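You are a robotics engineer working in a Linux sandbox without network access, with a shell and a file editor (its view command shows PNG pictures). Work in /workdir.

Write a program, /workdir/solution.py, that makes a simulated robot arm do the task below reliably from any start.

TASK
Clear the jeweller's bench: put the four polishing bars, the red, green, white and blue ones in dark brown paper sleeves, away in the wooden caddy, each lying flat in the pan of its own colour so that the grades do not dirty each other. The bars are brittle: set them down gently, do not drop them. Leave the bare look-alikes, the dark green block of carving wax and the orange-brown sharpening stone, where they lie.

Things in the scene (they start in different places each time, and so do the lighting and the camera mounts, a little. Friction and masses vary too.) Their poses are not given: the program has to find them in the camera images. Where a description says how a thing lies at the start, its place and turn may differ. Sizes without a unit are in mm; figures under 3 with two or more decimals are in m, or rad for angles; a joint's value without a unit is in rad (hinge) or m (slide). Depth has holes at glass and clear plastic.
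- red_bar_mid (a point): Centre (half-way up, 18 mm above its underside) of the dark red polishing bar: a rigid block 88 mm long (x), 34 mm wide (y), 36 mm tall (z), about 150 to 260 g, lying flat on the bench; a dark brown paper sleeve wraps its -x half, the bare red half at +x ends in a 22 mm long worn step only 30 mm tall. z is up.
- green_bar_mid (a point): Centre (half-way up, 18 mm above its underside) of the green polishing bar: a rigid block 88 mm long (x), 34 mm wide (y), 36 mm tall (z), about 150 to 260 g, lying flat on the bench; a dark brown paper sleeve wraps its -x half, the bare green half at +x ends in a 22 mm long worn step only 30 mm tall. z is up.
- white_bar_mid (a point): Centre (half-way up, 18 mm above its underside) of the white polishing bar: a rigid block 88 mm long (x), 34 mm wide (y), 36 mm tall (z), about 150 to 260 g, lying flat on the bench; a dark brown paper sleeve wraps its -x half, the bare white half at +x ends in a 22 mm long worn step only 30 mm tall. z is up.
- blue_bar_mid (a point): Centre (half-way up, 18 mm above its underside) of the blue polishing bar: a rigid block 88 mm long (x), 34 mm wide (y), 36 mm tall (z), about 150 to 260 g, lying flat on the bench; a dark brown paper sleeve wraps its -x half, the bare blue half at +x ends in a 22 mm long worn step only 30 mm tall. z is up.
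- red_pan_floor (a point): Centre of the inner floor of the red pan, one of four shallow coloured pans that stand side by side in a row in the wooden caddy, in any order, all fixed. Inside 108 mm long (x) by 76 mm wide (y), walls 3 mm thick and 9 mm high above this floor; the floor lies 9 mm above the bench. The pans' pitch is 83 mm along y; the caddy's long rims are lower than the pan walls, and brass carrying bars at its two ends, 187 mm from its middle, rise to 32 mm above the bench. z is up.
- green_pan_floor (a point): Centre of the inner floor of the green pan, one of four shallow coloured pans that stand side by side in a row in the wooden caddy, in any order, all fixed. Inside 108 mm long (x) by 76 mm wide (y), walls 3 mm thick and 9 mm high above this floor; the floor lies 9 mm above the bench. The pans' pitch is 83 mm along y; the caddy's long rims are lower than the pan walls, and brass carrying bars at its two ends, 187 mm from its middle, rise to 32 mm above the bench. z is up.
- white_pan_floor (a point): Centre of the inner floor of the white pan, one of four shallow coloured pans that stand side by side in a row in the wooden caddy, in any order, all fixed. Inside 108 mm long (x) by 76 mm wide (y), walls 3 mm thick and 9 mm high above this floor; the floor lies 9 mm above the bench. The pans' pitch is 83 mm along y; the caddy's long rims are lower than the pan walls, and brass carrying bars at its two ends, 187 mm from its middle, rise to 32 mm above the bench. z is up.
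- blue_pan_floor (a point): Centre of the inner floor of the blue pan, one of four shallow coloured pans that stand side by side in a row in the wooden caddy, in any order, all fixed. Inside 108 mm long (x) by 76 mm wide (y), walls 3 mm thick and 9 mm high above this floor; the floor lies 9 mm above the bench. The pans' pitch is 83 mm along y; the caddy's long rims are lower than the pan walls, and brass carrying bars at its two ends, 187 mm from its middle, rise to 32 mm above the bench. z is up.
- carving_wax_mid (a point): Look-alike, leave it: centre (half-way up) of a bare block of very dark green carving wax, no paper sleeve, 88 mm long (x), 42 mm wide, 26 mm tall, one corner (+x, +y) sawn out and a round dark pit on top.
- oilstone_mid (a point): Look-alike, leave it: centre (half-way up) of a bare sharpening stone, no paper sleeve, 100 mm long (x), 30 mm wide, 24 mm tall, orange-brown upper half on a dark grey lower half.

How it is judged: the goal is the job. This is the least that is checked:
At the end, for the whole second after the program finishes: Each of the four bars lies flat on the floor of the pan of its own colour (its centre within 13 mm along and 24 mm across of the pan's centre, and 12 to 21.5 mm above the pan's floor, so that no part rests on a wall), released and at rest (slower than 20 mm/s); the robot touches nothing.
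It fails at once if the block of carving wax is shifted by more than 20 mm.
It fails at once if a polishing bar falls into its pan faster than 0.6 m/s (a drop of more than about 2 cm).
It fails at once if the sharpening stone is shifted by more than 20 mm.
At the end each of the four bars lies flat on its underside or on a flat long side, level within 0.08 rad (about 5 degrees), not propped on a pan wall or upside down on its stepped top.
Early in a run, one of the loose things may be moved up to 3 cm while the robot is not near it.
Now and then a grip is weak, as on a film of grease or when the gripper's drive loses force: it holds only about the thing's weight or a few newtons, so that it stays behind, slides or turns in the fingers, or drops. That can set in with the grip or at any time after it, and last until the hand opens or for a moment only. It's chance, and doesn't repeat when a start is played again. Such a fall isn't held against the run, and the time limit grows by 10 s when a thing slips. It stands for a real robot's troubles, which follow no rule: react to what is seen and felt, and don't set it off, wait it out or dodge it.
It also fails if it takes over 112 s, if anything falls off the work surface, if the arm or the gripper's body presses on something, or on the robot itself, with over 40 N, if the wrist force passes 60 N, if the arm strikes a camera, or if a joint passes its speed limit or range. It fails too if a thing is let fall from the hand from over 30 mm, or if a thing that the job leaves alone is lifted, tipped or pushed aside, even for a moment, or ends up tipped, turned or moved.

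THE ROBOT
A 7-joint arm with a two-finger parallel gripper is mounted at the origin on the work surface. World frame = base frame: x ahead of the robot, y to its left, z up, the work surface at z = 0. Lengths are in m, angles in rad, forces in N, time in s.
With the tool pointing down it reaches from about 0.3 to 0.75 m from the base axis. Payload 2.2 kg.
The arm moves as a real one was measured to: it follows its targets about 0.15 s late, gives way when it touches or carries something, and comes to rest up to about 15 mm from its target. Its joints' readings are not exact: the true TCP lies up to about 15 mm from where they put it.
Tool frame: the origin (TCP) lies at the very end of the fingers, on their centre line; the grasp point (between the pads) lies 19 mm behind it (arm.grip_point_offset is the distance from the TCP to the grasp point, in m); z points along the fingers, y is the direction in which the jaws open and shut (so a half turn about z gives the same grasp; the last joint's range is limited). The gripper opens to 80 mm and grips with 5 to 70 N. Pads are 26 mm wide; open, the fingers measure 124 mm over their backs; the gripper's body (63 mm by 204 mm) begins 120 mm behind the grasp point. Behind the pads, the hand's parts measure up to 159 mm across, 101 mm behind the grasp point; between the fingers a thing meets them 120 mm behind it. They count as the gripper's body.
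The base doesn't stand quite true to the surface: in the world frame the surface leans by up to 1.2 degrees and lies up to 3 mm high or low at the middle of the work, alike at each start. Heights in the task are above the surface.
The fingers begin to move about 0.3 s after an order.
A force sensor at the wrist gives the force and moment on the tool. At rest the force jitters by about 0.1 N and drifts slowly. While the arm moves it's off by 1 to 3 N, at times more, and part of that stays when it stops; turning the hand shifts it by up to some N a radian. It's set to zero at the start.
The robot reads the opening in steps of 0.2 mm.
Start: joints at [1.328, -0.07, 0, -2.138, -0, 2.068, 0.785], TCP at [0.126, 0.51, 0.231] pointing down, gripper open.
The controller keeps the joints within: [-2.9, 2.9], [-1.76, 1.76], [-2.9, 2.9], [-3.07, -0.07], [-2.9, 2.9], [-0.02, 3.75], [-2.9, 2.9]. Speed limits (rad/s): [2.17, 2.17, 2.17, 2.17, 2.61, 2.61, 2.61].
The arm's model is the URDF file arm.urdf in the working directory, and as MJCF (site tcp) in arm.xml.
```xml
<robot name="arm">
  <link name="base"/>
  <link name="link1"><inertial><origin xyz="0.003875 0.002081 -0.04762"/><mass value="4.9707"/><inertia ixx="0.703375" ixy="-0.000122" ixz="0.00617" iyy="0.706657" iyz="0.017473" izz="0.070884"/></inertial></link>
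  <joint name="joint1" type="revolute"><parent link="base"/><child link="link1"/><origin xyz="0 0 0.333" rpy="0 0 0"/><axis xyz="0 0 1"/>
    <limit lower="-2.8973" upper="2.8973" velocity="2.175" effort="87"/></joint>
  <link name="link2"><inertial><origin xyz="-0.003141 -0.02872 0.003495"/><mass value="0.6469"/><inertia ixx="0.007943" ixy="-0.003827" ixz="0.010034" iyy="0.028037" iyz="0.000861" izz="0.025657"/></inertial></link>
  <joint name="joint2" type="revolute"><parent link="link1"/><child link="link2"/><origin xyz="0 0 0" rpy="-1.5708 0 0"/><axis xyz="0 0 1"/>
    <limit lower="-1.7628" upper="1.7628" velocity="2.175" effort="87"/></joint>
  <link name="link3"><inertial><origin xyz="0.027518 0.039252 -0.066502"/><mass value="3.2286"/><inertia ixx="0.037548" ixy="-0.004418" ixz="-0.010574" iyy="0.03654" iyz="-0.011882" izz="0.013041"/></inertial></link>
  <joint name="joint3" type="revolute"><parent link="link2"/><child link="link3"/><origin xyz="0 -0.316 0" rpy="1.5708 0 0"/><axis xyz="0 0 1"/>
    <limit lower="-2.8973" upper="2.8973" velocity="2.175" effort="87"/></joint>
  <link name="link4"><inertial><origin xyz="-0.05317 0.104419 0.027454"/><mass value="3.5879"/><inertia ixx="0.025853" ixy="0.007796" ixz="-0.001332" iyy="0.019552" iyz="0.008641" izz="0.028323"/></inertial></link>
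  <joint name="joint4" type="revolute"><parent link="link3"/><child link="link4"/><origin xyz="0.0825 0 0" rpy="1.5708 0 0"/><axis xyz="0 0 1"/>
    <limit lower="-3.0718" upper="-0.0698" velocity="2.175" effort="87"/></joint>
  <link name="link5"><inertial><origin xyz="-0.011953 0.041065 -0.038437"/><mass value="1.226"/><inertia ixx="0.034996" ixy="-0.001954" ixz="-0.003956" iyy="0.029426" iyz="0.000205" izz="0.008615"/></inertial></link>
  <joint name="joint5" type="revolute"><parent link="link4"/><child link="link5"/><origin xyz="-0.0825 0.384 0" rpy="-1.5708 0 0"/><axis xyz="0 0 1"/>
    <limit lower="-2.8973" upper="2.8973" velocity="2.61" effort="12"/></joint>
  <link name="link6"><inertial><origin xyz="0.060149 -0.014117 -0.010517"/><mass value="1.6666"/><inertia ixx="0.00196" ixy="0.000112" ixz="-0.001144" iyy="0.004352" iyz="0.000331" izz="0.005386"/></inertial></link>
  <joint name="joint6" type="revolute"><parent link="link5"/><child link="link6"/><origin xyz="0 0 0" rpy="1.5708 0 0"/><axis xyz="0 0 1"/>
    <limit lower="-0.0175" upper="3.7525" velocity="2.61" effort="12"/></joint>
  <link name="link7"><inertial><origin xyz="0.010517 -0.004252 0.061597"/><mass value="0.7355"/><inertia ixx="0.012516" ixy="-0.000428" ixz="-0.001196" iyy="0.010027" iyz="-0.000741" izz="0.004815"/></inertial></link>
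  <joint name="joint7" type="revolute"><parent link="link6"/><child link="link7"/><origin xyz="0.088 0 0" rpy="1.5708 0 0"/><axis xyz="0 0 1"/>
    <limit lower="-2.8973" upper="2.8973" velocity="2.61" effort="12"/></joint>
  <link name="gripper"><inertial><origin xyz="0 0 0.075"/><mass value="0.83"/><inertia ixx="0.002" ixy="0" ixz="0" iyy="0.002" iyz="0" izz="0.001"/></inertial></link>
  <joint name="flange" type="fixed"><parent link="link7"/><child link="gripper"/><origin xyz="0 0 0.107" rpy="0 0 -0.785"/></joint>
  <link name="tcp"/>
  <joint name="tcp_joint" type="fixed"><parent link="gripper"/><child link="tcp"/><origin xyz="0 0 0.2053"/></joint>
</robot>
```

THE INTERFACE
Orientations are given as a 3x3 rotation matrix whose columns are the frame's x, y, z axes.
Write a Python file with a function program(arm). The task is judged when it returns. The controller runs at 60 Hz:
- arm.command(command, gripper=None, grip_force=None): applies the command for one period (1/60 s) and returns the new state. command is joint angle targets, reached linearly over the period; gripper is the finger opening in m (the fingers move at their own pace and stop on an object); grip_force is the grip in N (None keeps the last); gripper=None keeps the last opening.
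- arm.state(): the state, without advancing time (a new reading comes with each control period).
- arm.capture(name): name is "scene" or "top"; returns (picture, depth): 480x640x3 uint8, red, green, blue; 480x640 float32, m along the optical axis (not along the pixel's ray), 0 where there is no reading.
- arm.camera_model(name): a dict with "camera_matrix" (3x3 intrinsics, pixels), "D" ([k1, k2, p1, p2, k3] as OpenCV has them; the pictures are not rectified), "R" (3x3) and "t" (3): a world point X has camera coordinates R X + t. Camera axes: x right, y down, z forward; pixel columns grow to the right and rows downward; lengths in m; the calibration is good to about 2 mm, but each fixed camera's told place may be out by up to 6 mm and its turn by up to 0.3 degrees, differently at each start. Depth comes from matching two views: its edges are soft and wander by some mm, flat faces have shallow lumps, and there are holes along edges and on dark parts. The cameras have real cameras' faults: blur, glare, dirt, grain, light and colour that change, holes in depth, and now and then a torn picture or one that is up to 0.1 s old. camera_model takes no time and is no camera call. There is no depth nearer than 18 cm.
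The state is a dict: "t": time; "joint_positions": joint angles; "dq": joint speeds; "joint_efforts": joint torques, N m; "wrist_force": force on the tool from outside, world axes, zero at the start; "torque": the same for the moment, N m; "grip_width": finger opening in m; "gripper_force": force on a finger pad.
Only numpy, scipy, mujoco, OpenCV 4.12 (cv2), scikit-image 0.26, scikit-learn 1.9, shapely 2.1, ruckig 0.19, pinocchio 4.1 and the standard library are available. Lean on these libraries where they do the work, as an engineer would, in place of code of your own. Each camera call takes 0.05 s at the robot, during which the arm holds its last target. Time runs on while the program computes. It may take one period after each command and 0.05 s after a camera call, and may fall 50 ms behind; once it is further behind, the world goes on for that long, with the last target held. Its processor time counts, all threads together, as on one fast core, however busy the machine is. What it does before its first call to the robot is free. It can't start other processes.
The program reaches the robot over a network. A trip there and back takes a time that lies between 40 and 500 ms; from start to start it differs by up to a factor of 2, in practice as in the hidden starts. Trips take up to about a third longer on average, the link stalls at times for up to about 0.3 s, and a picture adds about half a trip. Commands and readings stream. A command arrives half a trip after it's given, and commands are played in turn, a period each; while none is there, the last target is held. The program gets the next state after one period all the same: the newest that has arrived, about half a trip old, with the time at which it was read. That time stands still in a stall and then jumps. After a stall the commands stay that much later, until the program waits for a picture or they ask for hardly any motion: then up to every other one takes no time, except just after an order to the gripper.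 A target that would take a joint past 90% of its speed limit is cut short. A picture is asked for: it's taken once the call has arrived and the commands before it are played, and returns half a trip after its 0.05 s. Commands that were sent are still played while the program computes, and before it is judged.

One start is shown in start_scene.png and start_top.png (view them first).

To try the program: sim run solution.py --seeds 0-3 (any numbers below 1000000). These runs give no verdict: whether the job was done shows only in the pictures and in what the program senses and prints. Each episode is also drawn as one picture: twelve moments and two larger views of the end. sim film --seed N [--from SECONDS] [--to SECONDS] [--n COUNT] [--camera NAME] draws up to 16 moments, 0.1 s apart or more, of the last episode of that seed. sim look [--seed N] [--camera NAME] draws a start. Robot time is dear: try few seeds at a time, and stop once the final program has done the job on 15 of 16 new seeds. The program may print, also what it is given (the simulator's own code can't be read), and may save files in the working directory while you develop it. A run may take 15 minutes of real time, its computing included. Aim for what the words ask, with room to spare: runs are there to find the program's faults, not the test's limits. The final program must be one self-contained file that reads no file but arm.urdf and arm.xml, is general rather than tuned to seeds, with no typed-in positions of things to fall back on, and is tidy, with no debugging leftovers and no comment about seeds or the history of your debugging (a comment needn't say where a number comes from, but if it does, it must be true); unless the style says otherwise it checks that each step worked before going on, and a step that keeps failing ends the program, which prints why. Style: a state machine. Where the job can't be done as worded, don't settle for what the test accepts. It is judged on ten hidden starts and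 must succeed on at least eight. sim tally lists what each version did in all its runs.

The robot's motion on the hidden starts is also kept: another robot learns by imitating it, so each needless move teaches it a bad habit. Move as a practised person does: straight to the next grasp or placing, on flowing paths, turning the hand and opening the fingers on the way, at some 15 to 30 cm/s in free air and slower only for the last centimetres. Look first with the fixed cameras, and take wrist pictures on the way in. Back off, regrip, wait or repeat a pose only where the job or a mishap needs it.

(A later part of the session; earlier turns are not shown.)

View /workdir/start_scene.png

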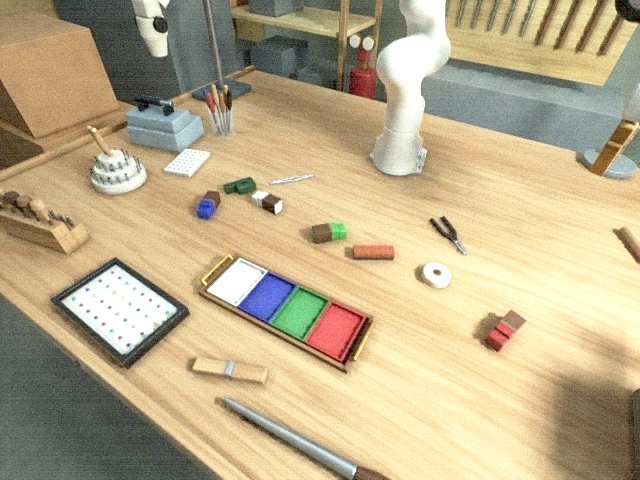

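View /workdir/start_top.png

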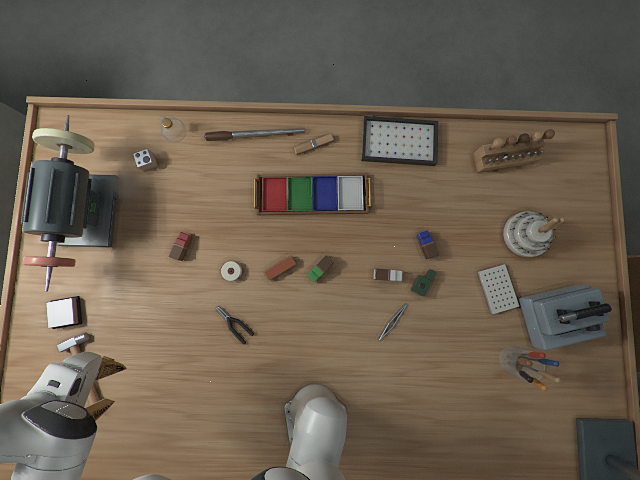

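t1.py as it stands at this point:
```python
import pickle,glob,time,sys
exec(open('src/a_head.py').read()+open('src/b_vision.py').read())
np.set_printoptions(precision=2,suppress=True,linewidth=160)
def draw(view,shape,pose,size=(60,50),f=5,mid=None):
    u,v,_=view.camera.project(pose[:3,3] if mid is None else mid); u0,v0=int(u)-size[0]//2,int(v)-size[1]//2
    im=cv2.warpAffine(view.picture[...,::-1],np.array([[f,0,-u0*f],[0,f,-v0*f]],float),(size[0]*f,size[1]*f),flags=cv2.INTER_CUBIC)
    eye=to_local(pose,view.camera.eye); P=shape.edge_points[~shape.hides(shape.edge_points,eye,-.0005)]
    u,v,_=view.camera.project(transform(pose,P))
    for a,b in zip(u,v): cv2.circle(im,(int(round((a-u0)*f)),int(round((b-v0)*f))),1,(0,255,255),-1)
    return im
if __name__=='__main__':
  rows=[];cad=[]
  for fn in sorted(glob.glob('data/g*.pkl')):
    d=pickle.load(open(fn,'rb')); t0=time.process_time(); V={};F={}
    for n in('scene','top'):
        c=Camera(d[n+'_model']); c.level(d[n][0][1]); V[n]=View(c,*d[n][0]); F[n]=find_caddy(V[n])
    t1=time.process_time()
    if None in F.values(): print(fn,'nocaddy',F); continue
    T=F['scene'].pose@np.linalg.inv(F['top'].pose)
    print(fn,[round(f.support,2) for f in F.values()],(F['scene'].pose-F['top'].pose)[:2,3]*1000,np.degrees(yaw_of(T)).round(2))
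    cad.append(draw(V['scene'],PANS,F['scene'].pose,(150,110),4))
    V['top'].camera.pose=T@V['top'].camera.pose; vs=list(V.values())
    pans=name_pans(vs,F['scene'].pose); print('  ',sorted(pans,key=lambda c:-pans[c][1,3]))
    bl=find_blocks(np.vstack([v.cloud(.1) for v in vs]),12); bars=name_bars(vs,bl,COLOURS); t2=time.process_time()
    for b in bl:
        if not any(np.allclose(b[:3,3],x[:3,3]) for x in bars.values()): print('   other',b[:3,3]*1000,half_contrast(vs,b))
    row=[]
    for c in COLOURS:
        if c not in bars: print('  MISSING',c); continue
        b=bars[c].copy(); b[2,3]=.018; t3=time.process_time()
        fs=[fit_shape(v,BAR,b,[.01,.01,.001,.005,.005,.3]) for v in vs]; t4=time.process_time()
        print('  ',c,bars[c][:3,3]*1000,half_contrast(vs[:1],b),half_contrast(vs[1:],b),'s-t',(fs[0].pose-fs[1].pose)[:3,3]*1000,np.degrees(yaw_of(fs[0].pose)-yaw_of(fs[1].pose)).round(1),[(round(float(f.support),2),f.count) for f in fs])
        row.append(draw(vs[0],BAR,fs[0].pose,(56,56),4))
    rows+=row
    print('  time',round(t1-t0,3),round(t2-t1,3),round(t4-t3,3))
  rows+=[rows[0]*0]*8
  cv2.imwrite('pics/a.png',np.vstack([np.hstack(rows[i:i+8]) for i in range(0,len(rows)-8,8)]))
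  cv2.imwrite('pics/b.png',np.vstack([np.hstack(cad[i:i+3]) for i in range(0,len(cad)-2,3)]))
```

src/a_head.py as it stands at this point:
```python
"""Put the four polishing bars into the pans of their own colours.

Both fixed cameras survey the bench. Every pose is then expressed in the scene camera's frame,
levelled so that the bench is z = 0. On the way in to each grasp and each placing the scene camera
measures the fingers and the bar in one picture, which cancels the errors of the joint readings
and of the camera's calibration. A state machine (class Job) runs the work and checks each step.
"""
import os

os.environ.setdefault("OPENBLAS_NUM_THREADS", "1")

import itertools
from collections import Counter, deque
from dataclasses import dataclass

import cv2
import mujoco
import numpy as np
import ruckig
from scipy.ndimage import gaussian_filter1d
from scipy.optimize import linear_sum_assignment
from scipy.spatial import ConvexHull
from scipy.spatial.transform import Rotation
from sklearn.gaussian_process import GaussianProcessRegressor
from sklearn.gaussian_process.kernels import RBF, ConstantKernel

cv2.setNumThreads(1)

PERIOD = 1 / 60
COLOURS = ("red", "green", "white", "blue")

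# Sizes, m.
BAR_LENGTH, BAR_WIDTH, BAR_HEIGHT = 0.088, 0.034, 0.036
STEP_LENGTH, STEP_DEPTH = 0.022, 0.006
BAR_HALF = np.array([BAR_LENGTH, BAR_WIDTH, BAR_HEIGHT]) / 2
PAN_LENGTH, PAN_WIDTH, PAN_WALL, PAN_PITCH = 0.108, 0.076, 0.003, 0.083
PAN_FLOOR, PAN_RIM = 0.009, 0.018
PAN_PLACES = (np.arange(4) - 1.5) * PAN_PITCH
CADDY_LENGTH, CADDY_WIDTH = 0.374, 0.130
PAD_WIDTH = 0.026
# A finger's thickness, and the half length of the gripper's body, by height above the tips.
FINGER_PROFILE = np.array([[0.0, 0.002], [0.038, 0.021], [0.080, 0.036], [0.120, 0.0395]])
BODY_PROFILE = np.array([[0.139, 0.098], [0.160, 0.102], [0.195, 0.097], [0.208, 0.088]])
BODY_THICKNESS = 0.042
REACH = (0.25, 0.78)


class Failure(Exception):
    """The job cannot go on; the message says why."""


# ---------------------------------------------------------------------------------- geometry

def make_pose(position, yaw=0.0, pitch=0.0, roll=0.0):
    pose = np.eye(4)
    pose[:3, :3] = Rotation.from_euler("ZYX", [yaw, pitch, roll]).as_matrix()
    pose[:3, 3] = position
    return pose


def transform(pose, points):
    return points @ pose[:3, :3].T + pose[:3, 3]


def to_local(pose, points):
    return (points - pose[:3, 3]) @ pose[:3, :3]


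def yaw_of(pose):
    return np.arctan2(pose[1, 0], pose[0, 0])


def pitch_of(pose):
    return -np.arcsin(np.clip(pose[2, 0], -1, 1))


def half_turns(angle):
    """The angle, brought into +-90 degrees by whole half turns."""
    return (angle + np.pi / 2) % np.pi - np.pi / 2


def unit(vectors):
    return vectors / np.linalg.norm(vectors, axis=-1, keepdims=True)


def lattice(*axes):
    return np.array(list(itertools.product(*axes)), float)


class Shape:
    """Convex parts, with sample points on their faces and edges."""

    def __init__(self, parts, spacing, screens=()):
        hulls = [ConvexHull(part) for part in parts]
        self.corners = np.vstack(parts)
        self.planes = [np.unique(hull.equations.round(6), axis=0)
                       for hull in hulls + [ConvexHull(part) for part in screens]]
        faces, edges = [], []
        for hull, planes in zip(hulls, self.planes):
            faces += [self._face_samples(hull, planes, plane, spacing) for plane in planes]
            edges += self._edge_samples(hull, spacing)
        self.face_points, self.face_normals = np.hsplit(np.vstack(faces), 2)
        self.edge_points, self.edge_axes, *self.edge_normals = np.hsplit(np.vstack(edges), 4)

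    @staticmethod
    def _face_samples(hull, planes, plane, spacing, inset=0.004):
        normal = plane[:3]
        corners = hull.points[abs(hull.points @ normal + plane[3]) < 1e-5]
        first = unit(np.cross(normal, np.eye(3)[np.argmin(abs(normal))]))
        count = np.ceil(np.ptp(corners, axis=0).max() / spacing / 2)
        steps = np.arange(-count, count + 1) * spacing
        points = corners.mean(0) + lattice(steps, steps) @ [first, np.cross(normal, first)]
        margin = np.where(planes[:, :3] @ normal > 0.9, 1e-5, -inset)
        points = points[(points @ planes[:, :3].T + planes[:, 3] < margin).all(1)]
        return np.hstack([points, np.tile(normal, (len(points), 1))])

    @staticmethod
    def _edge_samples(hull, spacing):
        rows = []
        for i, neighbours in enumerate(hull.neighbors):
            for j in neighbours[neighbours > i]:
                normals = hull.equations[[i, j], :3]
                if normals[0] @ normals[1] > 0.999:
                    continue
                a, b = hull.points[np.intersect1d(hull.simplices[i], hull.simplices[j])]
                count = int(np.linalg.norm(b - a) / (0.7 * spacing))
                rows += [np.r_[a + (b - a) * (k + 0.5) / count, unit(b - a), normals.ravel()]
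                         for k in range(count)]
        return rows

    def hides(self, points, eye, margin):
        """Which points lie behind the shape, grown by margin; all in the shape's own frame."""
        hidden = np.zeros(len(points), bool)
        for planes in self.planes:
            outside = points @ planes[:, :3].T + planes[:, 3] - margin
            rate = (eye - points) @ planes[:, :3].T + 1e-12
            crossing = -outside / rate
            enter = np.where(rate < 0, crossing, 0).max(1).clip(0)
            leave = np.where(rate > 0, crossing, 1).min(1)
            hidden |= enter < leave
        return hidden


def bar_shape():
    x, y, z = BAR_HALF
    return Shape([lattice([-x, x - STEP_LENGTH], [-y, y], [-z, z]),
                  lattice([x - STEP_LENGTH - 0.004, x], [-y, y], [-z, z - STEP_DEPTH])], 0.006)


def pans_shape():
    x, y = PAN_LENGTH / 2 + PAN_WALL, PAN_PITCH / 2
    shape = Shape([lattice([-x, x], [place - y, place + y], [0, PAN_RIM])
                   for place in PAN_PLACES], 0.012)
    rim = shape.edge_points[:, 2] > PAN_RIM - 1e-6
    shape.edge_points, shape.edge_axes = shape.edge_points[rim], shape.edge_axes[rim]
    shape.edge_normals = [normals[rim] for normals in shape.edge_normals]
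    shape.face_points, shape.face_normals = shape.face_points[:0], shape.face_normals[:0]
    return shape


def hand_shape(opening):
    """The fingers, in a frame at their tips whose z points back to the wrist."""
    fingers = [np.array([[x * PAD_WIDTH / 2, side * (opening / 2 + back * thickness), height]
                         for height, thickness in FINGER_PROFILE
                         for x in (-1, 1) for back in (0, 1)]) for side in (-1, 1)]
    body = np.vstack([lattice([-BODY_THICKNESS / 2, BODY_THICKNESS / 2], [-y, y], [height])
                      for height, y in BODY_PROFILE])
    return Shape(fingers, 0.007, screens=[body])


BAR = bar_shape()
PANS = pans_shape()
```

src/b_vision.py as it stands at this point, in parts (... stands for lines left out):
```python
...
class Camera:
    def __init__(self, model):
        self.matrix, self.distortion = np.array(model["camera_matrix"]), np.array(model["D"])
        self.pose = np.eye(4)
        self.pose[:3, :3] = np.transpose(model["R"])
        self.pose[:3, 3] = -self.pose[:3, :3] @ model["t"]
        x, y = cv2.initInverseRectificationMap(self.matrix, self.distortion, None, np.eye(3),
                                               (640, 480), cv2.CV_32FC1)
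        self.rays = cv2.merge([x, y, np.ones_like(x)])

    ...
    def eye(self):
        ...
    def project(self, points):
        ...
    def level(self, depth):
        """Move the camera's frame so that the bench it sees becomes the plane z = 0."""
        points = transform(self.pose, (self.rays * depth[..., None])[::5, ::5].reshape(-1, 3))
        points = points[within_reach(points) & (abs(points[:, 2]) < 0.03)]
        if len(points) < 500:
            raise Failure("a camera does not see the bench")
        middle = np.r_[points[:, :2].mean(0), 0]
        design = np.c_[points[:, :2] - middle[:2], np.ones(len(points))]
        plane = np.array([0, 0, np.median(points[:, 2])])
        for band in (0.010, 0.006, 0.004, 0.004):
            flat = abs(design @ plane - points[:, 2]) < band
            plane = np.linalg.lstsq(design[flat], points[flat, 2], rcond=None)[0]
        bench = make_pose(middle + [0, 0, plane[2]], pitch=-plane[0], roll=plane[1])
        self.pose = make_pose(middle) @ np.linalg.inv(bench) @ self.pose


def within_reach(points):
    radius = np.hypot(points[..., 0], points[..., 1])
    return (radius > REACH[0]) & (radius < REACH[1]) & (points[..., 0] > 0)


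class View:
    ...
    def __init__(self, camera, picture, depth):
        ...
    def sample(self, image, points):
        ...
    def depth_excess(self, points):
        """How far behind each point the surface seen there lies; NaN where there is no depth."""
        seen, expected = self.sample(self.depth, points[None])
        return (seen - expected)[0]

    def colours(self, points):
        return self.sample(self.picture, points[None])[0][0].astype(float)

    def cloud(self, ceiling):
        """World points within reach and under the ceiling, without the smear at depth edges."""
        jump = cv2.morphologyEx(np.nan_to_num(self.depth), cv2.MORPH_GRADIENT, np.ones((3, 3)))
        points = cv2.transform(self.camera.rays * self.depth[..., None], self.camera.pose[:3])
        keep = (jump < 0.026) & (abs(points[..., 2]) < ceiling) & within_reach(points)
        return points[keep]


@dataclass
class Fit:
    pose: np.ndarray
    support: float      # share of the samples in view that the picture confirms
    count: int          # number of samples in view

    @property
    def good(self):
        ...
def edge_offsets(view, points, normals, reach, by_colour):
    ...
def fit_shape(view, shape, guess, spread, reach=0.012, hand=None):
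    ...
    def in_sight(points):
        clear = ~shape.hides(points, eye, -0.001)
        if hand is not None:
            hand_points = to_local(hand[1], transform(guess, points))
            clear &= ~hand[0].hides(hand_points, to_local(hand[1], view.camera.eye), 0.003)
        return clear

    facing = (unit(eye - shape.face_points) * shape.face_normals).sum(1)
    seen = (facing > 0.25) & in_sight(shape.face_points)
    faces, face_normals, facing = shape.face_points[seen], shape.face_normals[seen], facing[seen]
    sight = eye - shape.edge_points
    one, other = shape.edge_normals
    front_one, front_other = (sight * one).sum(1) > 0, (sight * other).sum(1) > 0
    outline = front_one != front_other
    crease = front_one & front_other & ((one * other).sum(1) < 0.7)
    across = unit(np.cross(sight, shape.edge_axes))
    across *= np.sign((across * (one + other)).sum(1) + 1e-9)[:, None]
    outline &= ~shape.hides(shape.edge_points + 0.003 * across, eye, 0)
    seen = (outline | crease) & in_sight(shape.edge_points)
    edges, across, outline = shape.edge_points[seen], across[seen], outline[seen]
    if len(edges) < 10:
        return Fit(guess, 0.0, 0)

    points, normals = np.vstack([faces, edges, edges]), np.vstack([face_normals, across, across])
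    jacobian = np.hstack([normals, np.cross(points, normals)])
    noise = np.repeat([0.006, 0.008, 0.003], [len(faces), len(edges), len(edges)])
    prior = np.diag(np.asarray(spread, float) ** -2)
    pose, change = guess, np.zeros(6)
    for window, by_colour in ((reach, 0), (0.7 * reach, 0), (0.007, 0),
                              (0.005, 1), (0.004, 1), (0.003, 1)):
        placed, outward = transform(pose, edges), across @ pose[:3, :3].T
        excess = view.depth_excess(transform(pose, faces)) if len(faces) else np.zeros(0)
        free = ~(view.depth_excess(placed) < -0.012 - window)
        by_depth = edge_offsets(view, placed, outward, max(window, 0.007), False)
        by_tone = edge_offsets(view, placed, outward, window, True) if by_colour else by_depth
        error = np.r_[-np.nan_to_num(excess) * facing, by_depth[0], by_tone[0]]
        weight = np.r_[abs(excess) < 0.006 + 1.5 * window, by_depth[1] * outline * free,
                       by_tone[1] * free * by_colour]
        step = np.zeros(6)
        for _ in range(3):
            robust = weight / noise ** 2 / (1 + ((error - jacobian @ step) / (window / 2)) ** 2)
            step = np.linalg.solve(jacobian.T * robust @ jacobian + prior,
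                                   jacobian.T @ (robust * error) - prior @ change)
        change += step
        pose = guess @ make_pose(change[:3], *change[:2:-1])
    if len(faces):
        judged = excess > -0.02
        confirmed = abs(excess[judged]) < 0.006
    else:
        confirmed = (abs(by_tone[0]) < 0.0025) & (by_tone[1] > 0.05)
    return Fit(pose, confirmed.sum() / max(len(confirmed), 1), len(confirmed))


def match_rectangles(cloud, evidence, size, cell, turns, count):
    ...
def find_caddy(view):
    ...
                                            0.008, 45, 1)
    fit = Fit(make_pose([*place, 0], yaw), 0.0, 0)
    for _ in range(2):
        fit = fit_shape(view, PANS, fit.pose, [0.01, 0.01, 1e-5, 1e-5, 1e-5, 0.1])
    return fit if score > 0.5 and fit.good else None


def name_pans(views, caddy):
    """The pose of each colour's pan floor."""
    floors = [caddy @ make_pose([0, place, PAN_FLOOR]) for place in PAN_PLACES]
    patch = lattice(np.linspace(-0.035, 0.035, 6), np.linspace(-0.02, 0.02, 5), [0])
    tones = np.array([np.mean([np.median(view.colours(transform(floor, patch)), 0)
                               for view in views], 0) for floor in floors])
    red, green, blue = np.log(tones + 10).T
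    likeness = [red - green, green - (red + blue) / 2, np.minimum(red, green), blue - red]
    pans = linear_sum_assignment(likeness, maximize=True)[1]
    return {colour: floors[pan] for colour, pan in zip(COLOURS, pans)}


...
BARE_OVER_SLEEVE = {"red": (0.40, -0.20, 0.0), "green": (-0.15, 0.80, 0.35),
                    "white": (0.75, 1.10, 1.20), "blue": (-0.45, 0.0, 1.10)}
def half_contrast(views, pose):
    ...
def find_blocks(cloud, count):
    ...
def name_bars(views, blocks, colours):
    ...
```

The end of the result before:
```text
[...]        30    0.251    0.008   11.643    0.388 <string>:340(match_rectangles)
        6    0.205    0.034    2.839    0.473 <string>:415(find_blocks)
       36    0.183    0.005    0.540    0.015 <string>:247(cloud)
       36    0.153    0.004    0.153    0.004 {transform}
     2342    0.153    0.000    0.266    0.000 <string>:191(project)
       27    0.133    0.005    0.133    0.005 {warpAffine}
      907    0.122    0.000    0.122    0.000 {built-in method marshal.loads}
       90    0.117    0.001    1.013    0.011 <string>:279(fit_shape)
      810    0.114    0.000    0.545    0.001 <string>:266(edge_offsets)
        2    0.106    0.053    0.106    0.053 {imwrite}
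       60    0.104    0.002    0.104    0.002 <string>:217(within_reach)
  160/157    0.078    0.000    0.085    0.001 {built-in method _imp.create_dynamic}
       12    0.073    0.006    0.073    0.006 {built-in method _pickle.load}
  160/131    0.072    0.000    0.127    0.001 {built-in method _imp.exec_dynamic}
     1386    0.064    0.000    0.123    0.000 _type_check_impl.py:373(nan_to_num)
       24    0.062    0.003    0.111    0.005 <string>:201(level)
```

```bash
cd /workdir; python - <<'E'
a=open('src/a_head.py').read()
a=a[:a.index("def pans_shape")]+a[a.index("def hand_shape"):]
a=a.replace("PANS = pans_shape()\n","")
open('src/a_head.py','w').write(a)
b=open('src/b_vision.py').read()
b=b.replace('''        x, y = cv2.initInverseRectificationMap(self.matrix, self.distortion, None, np.eye(3),
                                               (640, 480), cv2.CV_32FC1)
        self.rays = cv2.merge([x, y, np.ones_like(x)])
''','''        pixels = np.dstack(np.meshgrid(np.arange(3.5, 640, 8), np.arange(3.5, 480, 8)))
        rays = cv2.undistortPoints(pixels.reshape(-1, 1, 2), self.matrix, self.distortion)
        rays = np.dstack([rays.reshape(pixels.shape), np.ones(pixels.shape[:2])])
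        self.rays = cv2.resize(rays.astype(np.float32), (640, 480))
''')
b=b.replace("(self.rays * depth[..., None])[::5, ::5].reshape(-1, 3))","(self.rays[::5, ::5] * depth[::5, ::5, None]).reshape(-1, 3))")
b=b.replace('''    radius = np.hypot(points[..., 0], points[..., 1])
    return (radius > REACH[0]) & (radius < REACH[1]) & (points[..., 0] > 0)''','''    squared = points[..., 0] ** 2 + points[..., 1] ** 2
    return (squared > REACH[0] ** 2) & (squared < REACH[1] ** 2) & (points[..., 0] > 0)''')
b=b[:b.index("    def cloud(self")]+'''    def cloud(self, ceiling, around=None, radius=0.13):
        """World points within reach and under the ceiling, without the smear at depth edges."""
        window = np.s_[:, :]
        if around is not None:
            box = np.r_[around[:2], 0] + lattice([-radius, radius], [-radius, radius], [0, 0.05])
            u, v, _ = self.camera.project(box)
            u, v = u.astype(int).clip(0, 638), v.astype(int).clip(0, 478)
            window = np.s_[v.min():v.max() + 2, u.min():u.max() + 2]
        depth = self.depth[window]
        jump = cv2.morphologyEx(np.nan_to_num(depth), cv2.MORPH_GRADIENT, np.ones((3, 3)))
        points = cv2.transform(self.camera.rays[window] * depth[..., None], self.camera.pose[:3])
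        return points[(jump < 0.026) & (abs(points[..., 2]) < ceiling) & within_reach(points)]


'''+b[b.index("@dataclass\nclass Fit"):]
b=b.replace("excess = view.depth_excess(transform(pose, faces)) if len(faces) else np.zeros(0)","excess = view.depth_excess(transform(pose, faces))")
b=b.replace("if len(edges) < 10:","if min(len(faces), len(edges)) < 10:")
b=b[:b.index("    if len(faces):\n")]+'''    confirmed = abs(excess[excess > -0.02]) < 0.006
    return Fit(pose, confirmed.sum() / max(len(confirmed), 1), len(confirmed))


def match_rectangles(cloud, evidence, size, cell, turns, count):
    """Places, yaws and scores of the rectangles best filled, and not ringed, by evidence."""
    half = np.asarray(size) / 2
    border = np.hypot(*half) + 5 * cell
    origin = cloud[:, :2].min(0) - border
    shape = tuple(((cloud[:, :2].max(0) + border - origin) / cell).astype(int))
    index = np.ravel_multi_index(((cloud[:, :2] - origin) / cell + 0.5).astype(int).T, shape)
    total, number = (
        cv2.GaussianBlur(np.bincount(index, values, np.prod(shape)).reshape(shape).astype("f4"),
                         (3, 3), 0.7) for values in (evidence, None))
    field = total / np.maximum(number, 0.3)
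    core = int(half.min() / cell) * 2 - 1
    centres = np.flatnonzero(cv2.blur(field, (core, core)) > 0.1)
    if not len(centres):
        return []

    def outline(margin):
        x, y = half + margin
        along, across = (np.linspace(-1, 1, 2 + int(side / cell)) * side for side in (x, y))
        return np.vstack([lattice(along, [-y, y]), lattice([-x, x], across)])

    inner, outer = np.vstack([outline(-cell), outline(-0.7 * half.min())]), outline(1.5 * cell)
    weights = np.r_[np.full(len(inner), 0.65 / len(inner)), np.full(len(outer), -0.35 / len(outer))]
    yaws = np.arange(turns) * np.pi / turns - np.pi / 2
    scores = []
    for yaw in yaws:
        cells = np.vstack([inner, outer]) @ make_pose(0, yaw)[:2, :2].T / cell
        offsets = cells.round().astype(int) @ [shape[1], 1]
        scores.append(field.take(centres[:, None] + offsets, mode="clip") @ weights.astype("f4"))
    best, turn = np.max(scores, 0), np.argmax(scores, 0)
    places = origin + cell * np.transpose(np.unravel_index(centres, shape))
    found = []
    for _ in range(count):
        k = best.argmax()
        found.append((places[k], yaws[turn[k]], best[k]))
        best[np.linalg.norm(places - places[k], axis=1) < 2 * half.min()] = -1
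    return found


def find_caddy(view):
    """The pose of the row of pans, on the bench under its middle, or None."""
    cloud = view.cloud(0.05)
    evidence = np.clip((cloud[:, 2] - 0.005) / 0.003, -1, 1)
    for place, yaw, _ in match_rectangles(cloud, evidence, (CADDY_WIDTH, CADDY_LENGTH),
                                          0.010, 45, 2):
        caddy = make_pose([*place, 0], yaw)
        for _ in range(2):
            centres = pan_centres(view, caddy)
            row = np.polyfit(PAN_PLACES, centres[:, :2], 1)[0]
            caddy = make_pose([*centres[:, :2].mean(0), 0], np.arctan2(-row[0], row[1]))
        misfit = to_local(caddy, centres)[:, :2] - lattice([0], PAN_PLACES)
        if abs(misfit).max() < 0.005:
            return caddy
    return None


def pan_centres(view, caddy, cell=0.0015):
    """The middle of each pan's patch of colour, as seen at the height of the rims."""
    x, y = np.meshgrid(np.arange(-0.09, 0.09, cell), np.arange(-0.21, 0.21, cell), indexing="ij")
    points = transform(caddy, np.dstack([x, y, np.full_like(x, PAN_RIM)]))
    tones = view.sample(view.picture, points)[0] + np.float32(8)
    hues = tones / tones.sum(2, keepdims=True)
    floors = [(abs(x) < 0.035) & (abs(y - place) < 0.02) for place in PAN_PLACES]
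    wood = [abs(x) > 0.075, (abs(abs(x) - 0.063) < 0.003)]
    nearest = np.argmin([((hues - np.median(hues[patch], 0)) ** 2).sum(2)
                         for patch in floors + wood], 0)
    centres = []
    for k, (floor, place) in enumerate(zip(floors, PAN_PLACES)):
        mask = ((nearest == k) & (abs(y - place) < 0.065)).astype(np.uint8)
        labels = cv2.connectedComponents(cv2.morphologyEx(mask, cv2.MORPH_OPEN, np.ones((9, 9))))[1]
        patch = (labels == np.bincount(labels[floor]).argmax()).astype(np.uint8)
        hull = cv2.fillConvexPoly(patch, cv2.convexHull(cv2.findNonZero(patch)), 1)
        centres.append(points[hull > 0].mean(0))
    return np.array(centres)


'''+b[b.index("def name_pans"):]
open('src/b_vision.py','w').write(b)
t=open('t1.py').read()
t=t.replace("if None in F.values()","if any(f is None for f in F.values())").replace("F['scene'].pose","F['scene']").replace("F['top'].pose","F['top']").replace("[round(f.support,2) for f in F.values()],","")
t=t.replace("def draw","PANS=Shape([lattice([-.057,.057],[p-.0415,p+.0415],[.0179,PAN_RIM]) for p in PAN_PLACES],.012)\ndef draw").replace(".0179",".016")
t=t.replace("(150,110),4","(180,130),3.3334").replace("(size[0]*f,size[1]*f)","(int(size[0]*f),int(size[1]*f))")
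t=t.replace("b[:3,3]*1000,half_contrast(vs,b))","b[:3,3]*1000,half_contrast(vs,b)) if abs(b[1,3])<.6 else 0")
t=t.replace("    T=F","    for n in F: print('   misfit',n,(to_local(F[n],pan_centres(V[n],F[n]))[:,:2]-lattice([0],PAN_PLACES)).ravel()*1000)\n    T=F")
open('t1.py','w').write(t)
E
python t1.py
```

View /workdir/pics/b.png

```text
   misfit scene [-0.62 -0.98  0.04 -0.94  0.68  0.15 -1.1   1.37]
   misfit top [ 0.2  -1.14  0.17 -0.17  0.16  1.11  1.06  0.52]
data/g17665779.pkl [2.86 4.4 ] 0.44
   ['white', 'red', 'blue', 'green']
   red [548.83  53.61  18.  ] [ 0.35 -0.15 -0.05] [ 0.33 -0.11  0.  ] s-t [-2.8   0.37 -0.39] -1.2 [(0.92, 111), (0.95, 60)]
   green [540.83 373.61  18.04] [-0.08  0.68  0.38] [-0.14  0.41  0.1 ] s-t [-0.99 -0.82  0.46] 0.4 [(0.98, 114), (0.94, 80)]
   white [ 444.83 -210.39   18.29] [0.89 1.21 1.51] [0.71 0.9  1.04] s-t [-4.02  1.65 -0.26] -1.4 [(0.84, 134), (0.78, 60)]
   blue [388.83 285.61  18.  ] [-0.33 -0.15  0.89] [-0.23 -0.08  0.66] s-t [0.25 1.5  0.44] 1.1 [(0.92, 134), (0.75, 60)]
  time 0.154 0.153 0.018
   misfit scene [-0.03  0.04 -0.42 -1.04  0.15  1.1  -0.54  0.08]
   misfit top [ 0.03 -0.73 -0.1   0.44  0.11  0.26  0.01  0.05]
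data/g17665940.pkl [-5.27  4.64] 0.32
   ['white', 'green', 'red', 'blue']
   red [560.83 413.72  18.  ] [ 0.35 -0.15  0.07] [ 0.31 -0.06  0.01] s-t [-0.7   1.12  0.24] -1.6 [(0.96, 133), (0.73, 85)]
   green [ 384.83 -238.28   18.  ] [-0.06  0.74  0.42] [-0.14  0.5   0.2 ] s-t [-4.2  -0.05  0.07] -1.8 [(0.81, 129), (0.77, 60)]
   white [ 504.83 -254.28   18.  ] [0.84 1.1  1.32] [0.7  0.91 1.01] s-t [-2.77  0.1   0.45] -0.6 [(0.89, 114), (0.82, 60)]
   blue [544.83 209.72  18.  ] [-0.27 -0.02  1.05] [-0.29  0.03  0.73] s-t [-0.66  0.99  0.35] -2.4 [(0.96, 80), (0.72, 60)]
  time 0.495 0.146 0.016
   misfit scene [ 0.9  -3.39 -0.89  3.35  0.04  0.44  0.14 -0.32]
   misfit top [ 0.92 -1.29  0.21  1.34 -1.05 -0.14  0.58 -0.25]
data/g17666226.pkl [13.43 -8.74] -0.26
   ['blue', 'green', 'white', 'red']
   red [ 556.83 -246.58   18.  ] [ 0.42 -0.13  0.08] [ 0.37 -0.08  0.07] s-t [-1.59  2.72  0.18] 1.3 [(0.8, 132), (0.95, 60)]
   green [ 384.83 -218.58   18.  ] [0.   0.73 0.45] [-0.12  0.54  0.19] s-t [-0.61 -0.27 -0.15] -0.9 [(0.86, 114), (0.75, 60)]
   white [464.83 365.42  18.  ] [0.78 1.03 1.18] [0.62 0.84 0.97] s-t [-5.37 -4.53  0.6 ] 3.9 [(0.94, 123), (0.9, 60)]
   blue [428.83  25.42  18.  ] [-0.49 -0.05  0.98] [-0.29 -0.03  0.65] s-t [-2.31  0.46 -0.63] 3.2 [(0.89, 132), (0.9, 60)]
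  time 0.219 0.151 0.016
   misfit scene [ 0.42 -0.12 -0.8  -2.39  0.73 -0.21 -0.21  2.  ]
   misfit top [ 1.08  1.66 -3.09  0.62  3.81 -3.94 -1.23  1.99]
data/g17666718.pkl [-10.38   1.48] 2.47
   ['green', 'red', 'white', 'blue']
   red [352.83 245.66  18.  ] [0.32 0.01 0.1 ] [ 0.13 -0.14 -0.08] s-t [13.83  8.34 -0.02] -0.6 [(0.94, 130), (0.97, 60)]
   green [428.83 105.66  18.  ] [-0.12  0.64  0.37] [-0.2   0.27  0.03] s-t [ 6.34  5.58 -0.11] -3.6 [(0.86, 80), (0.63, 60)]
   white [416.83 345.66  18.  ] [0.72 0.96 1.19] [0.36 0.48 0.57] s-t [16.99  7.03 -0.82] -0.8 [(0.92, 114), (0.82, 60)]
   blue [ 572.83 -386.34   18.  ] [-0.37  0.01  0.91] [-0.33 -0.04  0.71] s-t [-13.77   0.25   0.6 ] 0.7 [(0.98, 111), (0.85, 80)]
  time 0.304 0.152 0.016
   misfit scene [-1.39  0.85  0.06 -1.94  0.49 -1.08 -0.2   2.04]
   misfit top [-0.04  0.51 -0.41 -0.04 -0.26 -1.2   0.03  0.75]
data/g18367079.pkl [ 8.7  -0.52] -0.19
   ['blue', 'red', 'green', 'white']
   red [ 516.84 -338.8    18.  ] [ 0.39 -0.15  0.1 ] [ 0.24 -0.11 -0.03] s-t [-1.65  0.09  0.61] 2.4 [(0.96, 134), (0.84, 114)]
   green [ 432.84 -246.8    18.  ] [-0.04  0.75  0.48] [-0.31  0.21 -0.05] s-t [ 0.47  0.07 -0.5 ] 2.5 [(0.87, 134), (0.85, 60)]
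   white [504.84 493.2   18.  ] [0.86 1.11 1.29] [0.31 0.4  0.46] s-t [-4.39 -3.47  0.67] 0.7 [(0.94, 139), (0.92, 114)]
   blue [432.84 225.2   18.  ] [-0.49 -0.02  1.17] [-0.17  0.02  0.57] s-t [-3.19 -2.06 -0.52] 0.8 [(0.88, 114), (0.93, 60)]
  time 0.135 0.158 0.017
   misfit scene [ 0.   -0.79  0.66 -1.26 -1.43  0.64  0.76  1.4 ]
   misfit top [-0.87 -0.48  0.33 -0.12  0.08  0.75  0.43 -0.34]
data/g18367228.pkl [-8.55 -3.45] -0.16
   ['green', 'white', 'red', 'blue']
   red [ 492.84 -434.74   18.  ] [ 0.32 -0.18  0.  ] [ 0.29 -0.13 -0.03] s-t [-3.1  -1.55 -0.72] -3.3 [(0.92, 134), (0.76, 80)]
   green [ 436.84 -306.74   18.  ] [0.12 0.68 0.47] [-0.16  0.49  0.14] s-t [-3.41 -0.15 -0.  ] -1.3 [(0.79, 133), (0.7, 60)]
   white [480.84  61.26  18.  ] [0.84 1.06 1.24] [0.69 0.86 0.95] s-t [-1.2  -1.26  0.22] -2.7 [(0.86, 134), (0.81, 59)]
   blue [464.84 365.26  18.  ] [-0.43 -0.08  0.98] [-0.14  0.01  0.5 ] s-t [-2.61 -1.62 -0.5 ] 1.5 [(0.98, 114), (0.77, 60)]
  time 0.134 0.146 0.016
   misfit scene [ 0.15 -0.62  0.28 -1.14 -1.41 -2.54  0.88  4.79]
   misfit top [-1.1  -1.33  0.18  0.41  0.36 -0.7  -0.27  1.56]
data/g18367803.pkl [-8.82  2.86] 0.07
   ['red', 'white', 'green', 'blue']
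   red [ 484.84 -110.46   18.  ] [ 0.3  -0.21  0.  ] [ 0.3  -0.15 -0.06] s-t [ 0.37  0.44 -0.14] 0.7 [(0.87, 133), (0.74, 58)]
   green [448.84 209.54  18.  ] [-0.08  0.72  0.47] [-0.06  0.53  0.16] s-t [ 0.72 -3.86 -0.76] 1.5 [(0.91, 80), (0.9, 60)]
   white [424.84 305.54  18.94] [0.87 1.17 1.42] [0.54 0.71 0.87] s-t [-0.39 -3.38 -0.18] -6.0 [(0.95, 134), (0.86, 59)]
   blue [524.84 429.54  18.  ] [-0.5  -0.02  1.02] [-0.15  0.05  0.53] s-t [-1.14 -4.85 -0.17] -1.3 [(0.99, 80), (0.79, 114)]
  time 0.135 0.148 0.016
   misfit scene [-0.33 -0.51  0.67 -1.12  1.41 -0.2  -0.07  2.09]
   misfit top [ 0.24 -0.42 -0.19 -0.25 -0.05 -0.26  0.02  1.19]
data/g18368227.pkl [ 1.61 -1.14] 0.23
   ['white', 'red', 'blue', 'green']
   red [588.88 380.96  18.  ] [ 0.47 -0.02  0.16] [0.31 0.03 0.09] s-t [2.79 0.58 0.14] -1.3 [(0.92, 118), (0.75, 85)]
   green [496.88 -95.04  18.  ] [0.02 0.71 0.51] [-0.15  0.56  0.24] s-t [-1.68  2.64  0.3 ] -1.9 [(0.87, 134), (0.9, 60)]
   white [324.88 312.96  18.92] [0.86 1.14 1.4 ] [0.53 0.72 0.85] s-t [2.51 1.99 0.15] 1.1 [(0.97, 87), (0.86, 49)]
   blue [460.88  56.96  18.  ] [-0.47 -0.07  0.96] [-0.39 -0.04  0.77] s-t [-1.76  1.08 -0.37] -0.4 [(0.88, 114), (0.77, 60)]
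  time 0.258 0.152 0.016
   misfit scene [ 0.62 -4.3   0.18  1.38 -2.02 -0.13  0.23  2.64]
   misfit top [ 0.77 -1.56 -0.34  0.22 -0.89  0.04 -0.26  1.22]
data/g18376106.pkl [-1.73  5.57] 0.14
   ['green', 'white', 'blue', 'red']
   red [444.83 344.91  18.  ] [0.49 0.1  0.19] [ 0.43 -0.04  0.1 ] s-t [-0.06 -0.42  0.53] 2.0 [(0.98, 114), (0.78, 59)]
   green [484.83  44.91  18.  ] [0.01 0.77 0.42] [-0.07  0.59  0.25] s-t [-1.34  0.63  0.01] -1.3 [(0.91, 114), (0.84, 57)]
   white [476.83 504.91  18.  ] [0.24 0.46 0.55] [0.69 0.9  1.03] s-t [-0.91  0.15 -0.07] 0.3 [(0.96, 114), (0.82, 85)]
   blue [ 524.83 -379.09   18.  ] [-0.29  0.    0.9 ] [-0.39 -0.09  0.66] s-t [-3.45  1.94 -0.17] 0.9 [(0.91, 114), (0.73, 85)]
  time 0.277 0.188 0.017
   misfit scene [ 0.04 -3.57  0.51  2.46 -0.22  0.35  0.21  0.29]
   misfit top [ 0.39 -0.94 -0.27  0.74 -0.64  0.21  0.6   0.51]
data/g18376993.pkl [ 3.76 -1.76] -0.15
   ['white', 'green', 'blue', 'red']
   red [ 484.84 -230.9    18.  ] [ 0.32 -0.19 -0.06] [ 0.28 -0.13 -0.02] s-t [-2.48  1.05  0.28] 2.9 [(0.82, 114), (0.72, 60)]
   green [420.84  49.1   19.48] [-0.02  0.76  0.45] [-0.1   0.58  0.25] s-t [ 0.92  0.17 -0.21] -0.6 [(0.86, 80), (0.9, 60)]
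   white [ 504.84 -390.9    18.  ] [0.96 1.26 1.5 ] [0.63 0.8  0.91] s-t [-1.35  1.29 -0.14] -5.8 [(0.83, 132), (0.84, 114)]
   blue [468.84 417.1   18.15] [-0.32  0.02  0.82] [-0.2  -0.01  0.62] s-t [-0.06 -0.41  0.34] -0.6 [(0.97, 80), (0.67, 114)]
  time 0.163 0.15 0.025
   misfit scene [ 0.12 -1.92 -0.04 -1.22 -0.1  -1.4  -0.09  5.  ]
   misfit top [-0.79 -1.27  0.15 -0.08 -0.03 -0.96  0.16  2.51]
data/g18378718.pkl [ 2.96 -2.73] -0.18
   ['red', 'blue', 'white', 'green']
   red [544.83 116.99  18.  ] [ 0.21 -0.2  -0.1 ] [ 0.33 -0.13  0.  ] s-t [-2.07 -2.44  0.15] -1.3 [(0.97, 113), (0.9, 60)]
   green [ 460.83 -375.01   18.89] [0.09 0.61 0.4 ] [-0.13  0.56  0.21] s-t [-1.43 -2.22  0.15] 0.5 [(0.89, 135), (0.72, 114)]
   white [352.83 268.99  18.  ] [0.73 0.99 1.14] [0.53 0.73 0.86] s-t [-2.33 -3.64  0.09] 3.8 [(0.9, 133), (0.85, 60)]
   blue [472.83 488.99  18.  ] [-0.52 -0.13  0.85] [-0.44 -0.1   0.71] s-t [-5.24 -0.9  -0.26] 3.0 [(0.95, 138), (0.74, 82)]
  time 0.193 0.146 0.018
   misfit scene [-0.86  0.8   0.27 -0.6   0.84 -0.79 -0.6   0.27]
   misfit top [ 0.01  0.05  0.03 -0.46  0.01 -0.26 -0.01  0.82]
data/g18379080.pkl [4.53 8.09] 0.4
   ['white', 'red', 'green', 'blue']
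   red [460.83 442.1   18.  ] [ 0.24 -0.33 -0.22] [ 0.19 -0.23 -0.13] s-t [ 1.44  3.2  -0.01] 2.9 [(0.96, 134), (0.78, 60)]
   green [ 468.83 -185.9    18.  ] [0.09 0.61 0.42] [-0.18  0.53  0.21] s-t [-4.5   0.35 -0.07] 0.4 [(0.78, 80), (0.85, 60)]
   white [468.83 -57.9   18.  ] [0.67 0.92 1.18] [0.71 0.91 1.06] s-t [-3.01  1.3   0.19] 2.6 [(0.86, 139), (0.65, 60)]
   blue [508.83 238.1   18.  ] [-0.49 -0.13  0.73] [-0.42 -0.13  0.67] s-t [0.48 0.58 0.73] 0.8 [(0.84, 134), (0.85, 60)]
  time 0.203 0.151 0.016
```

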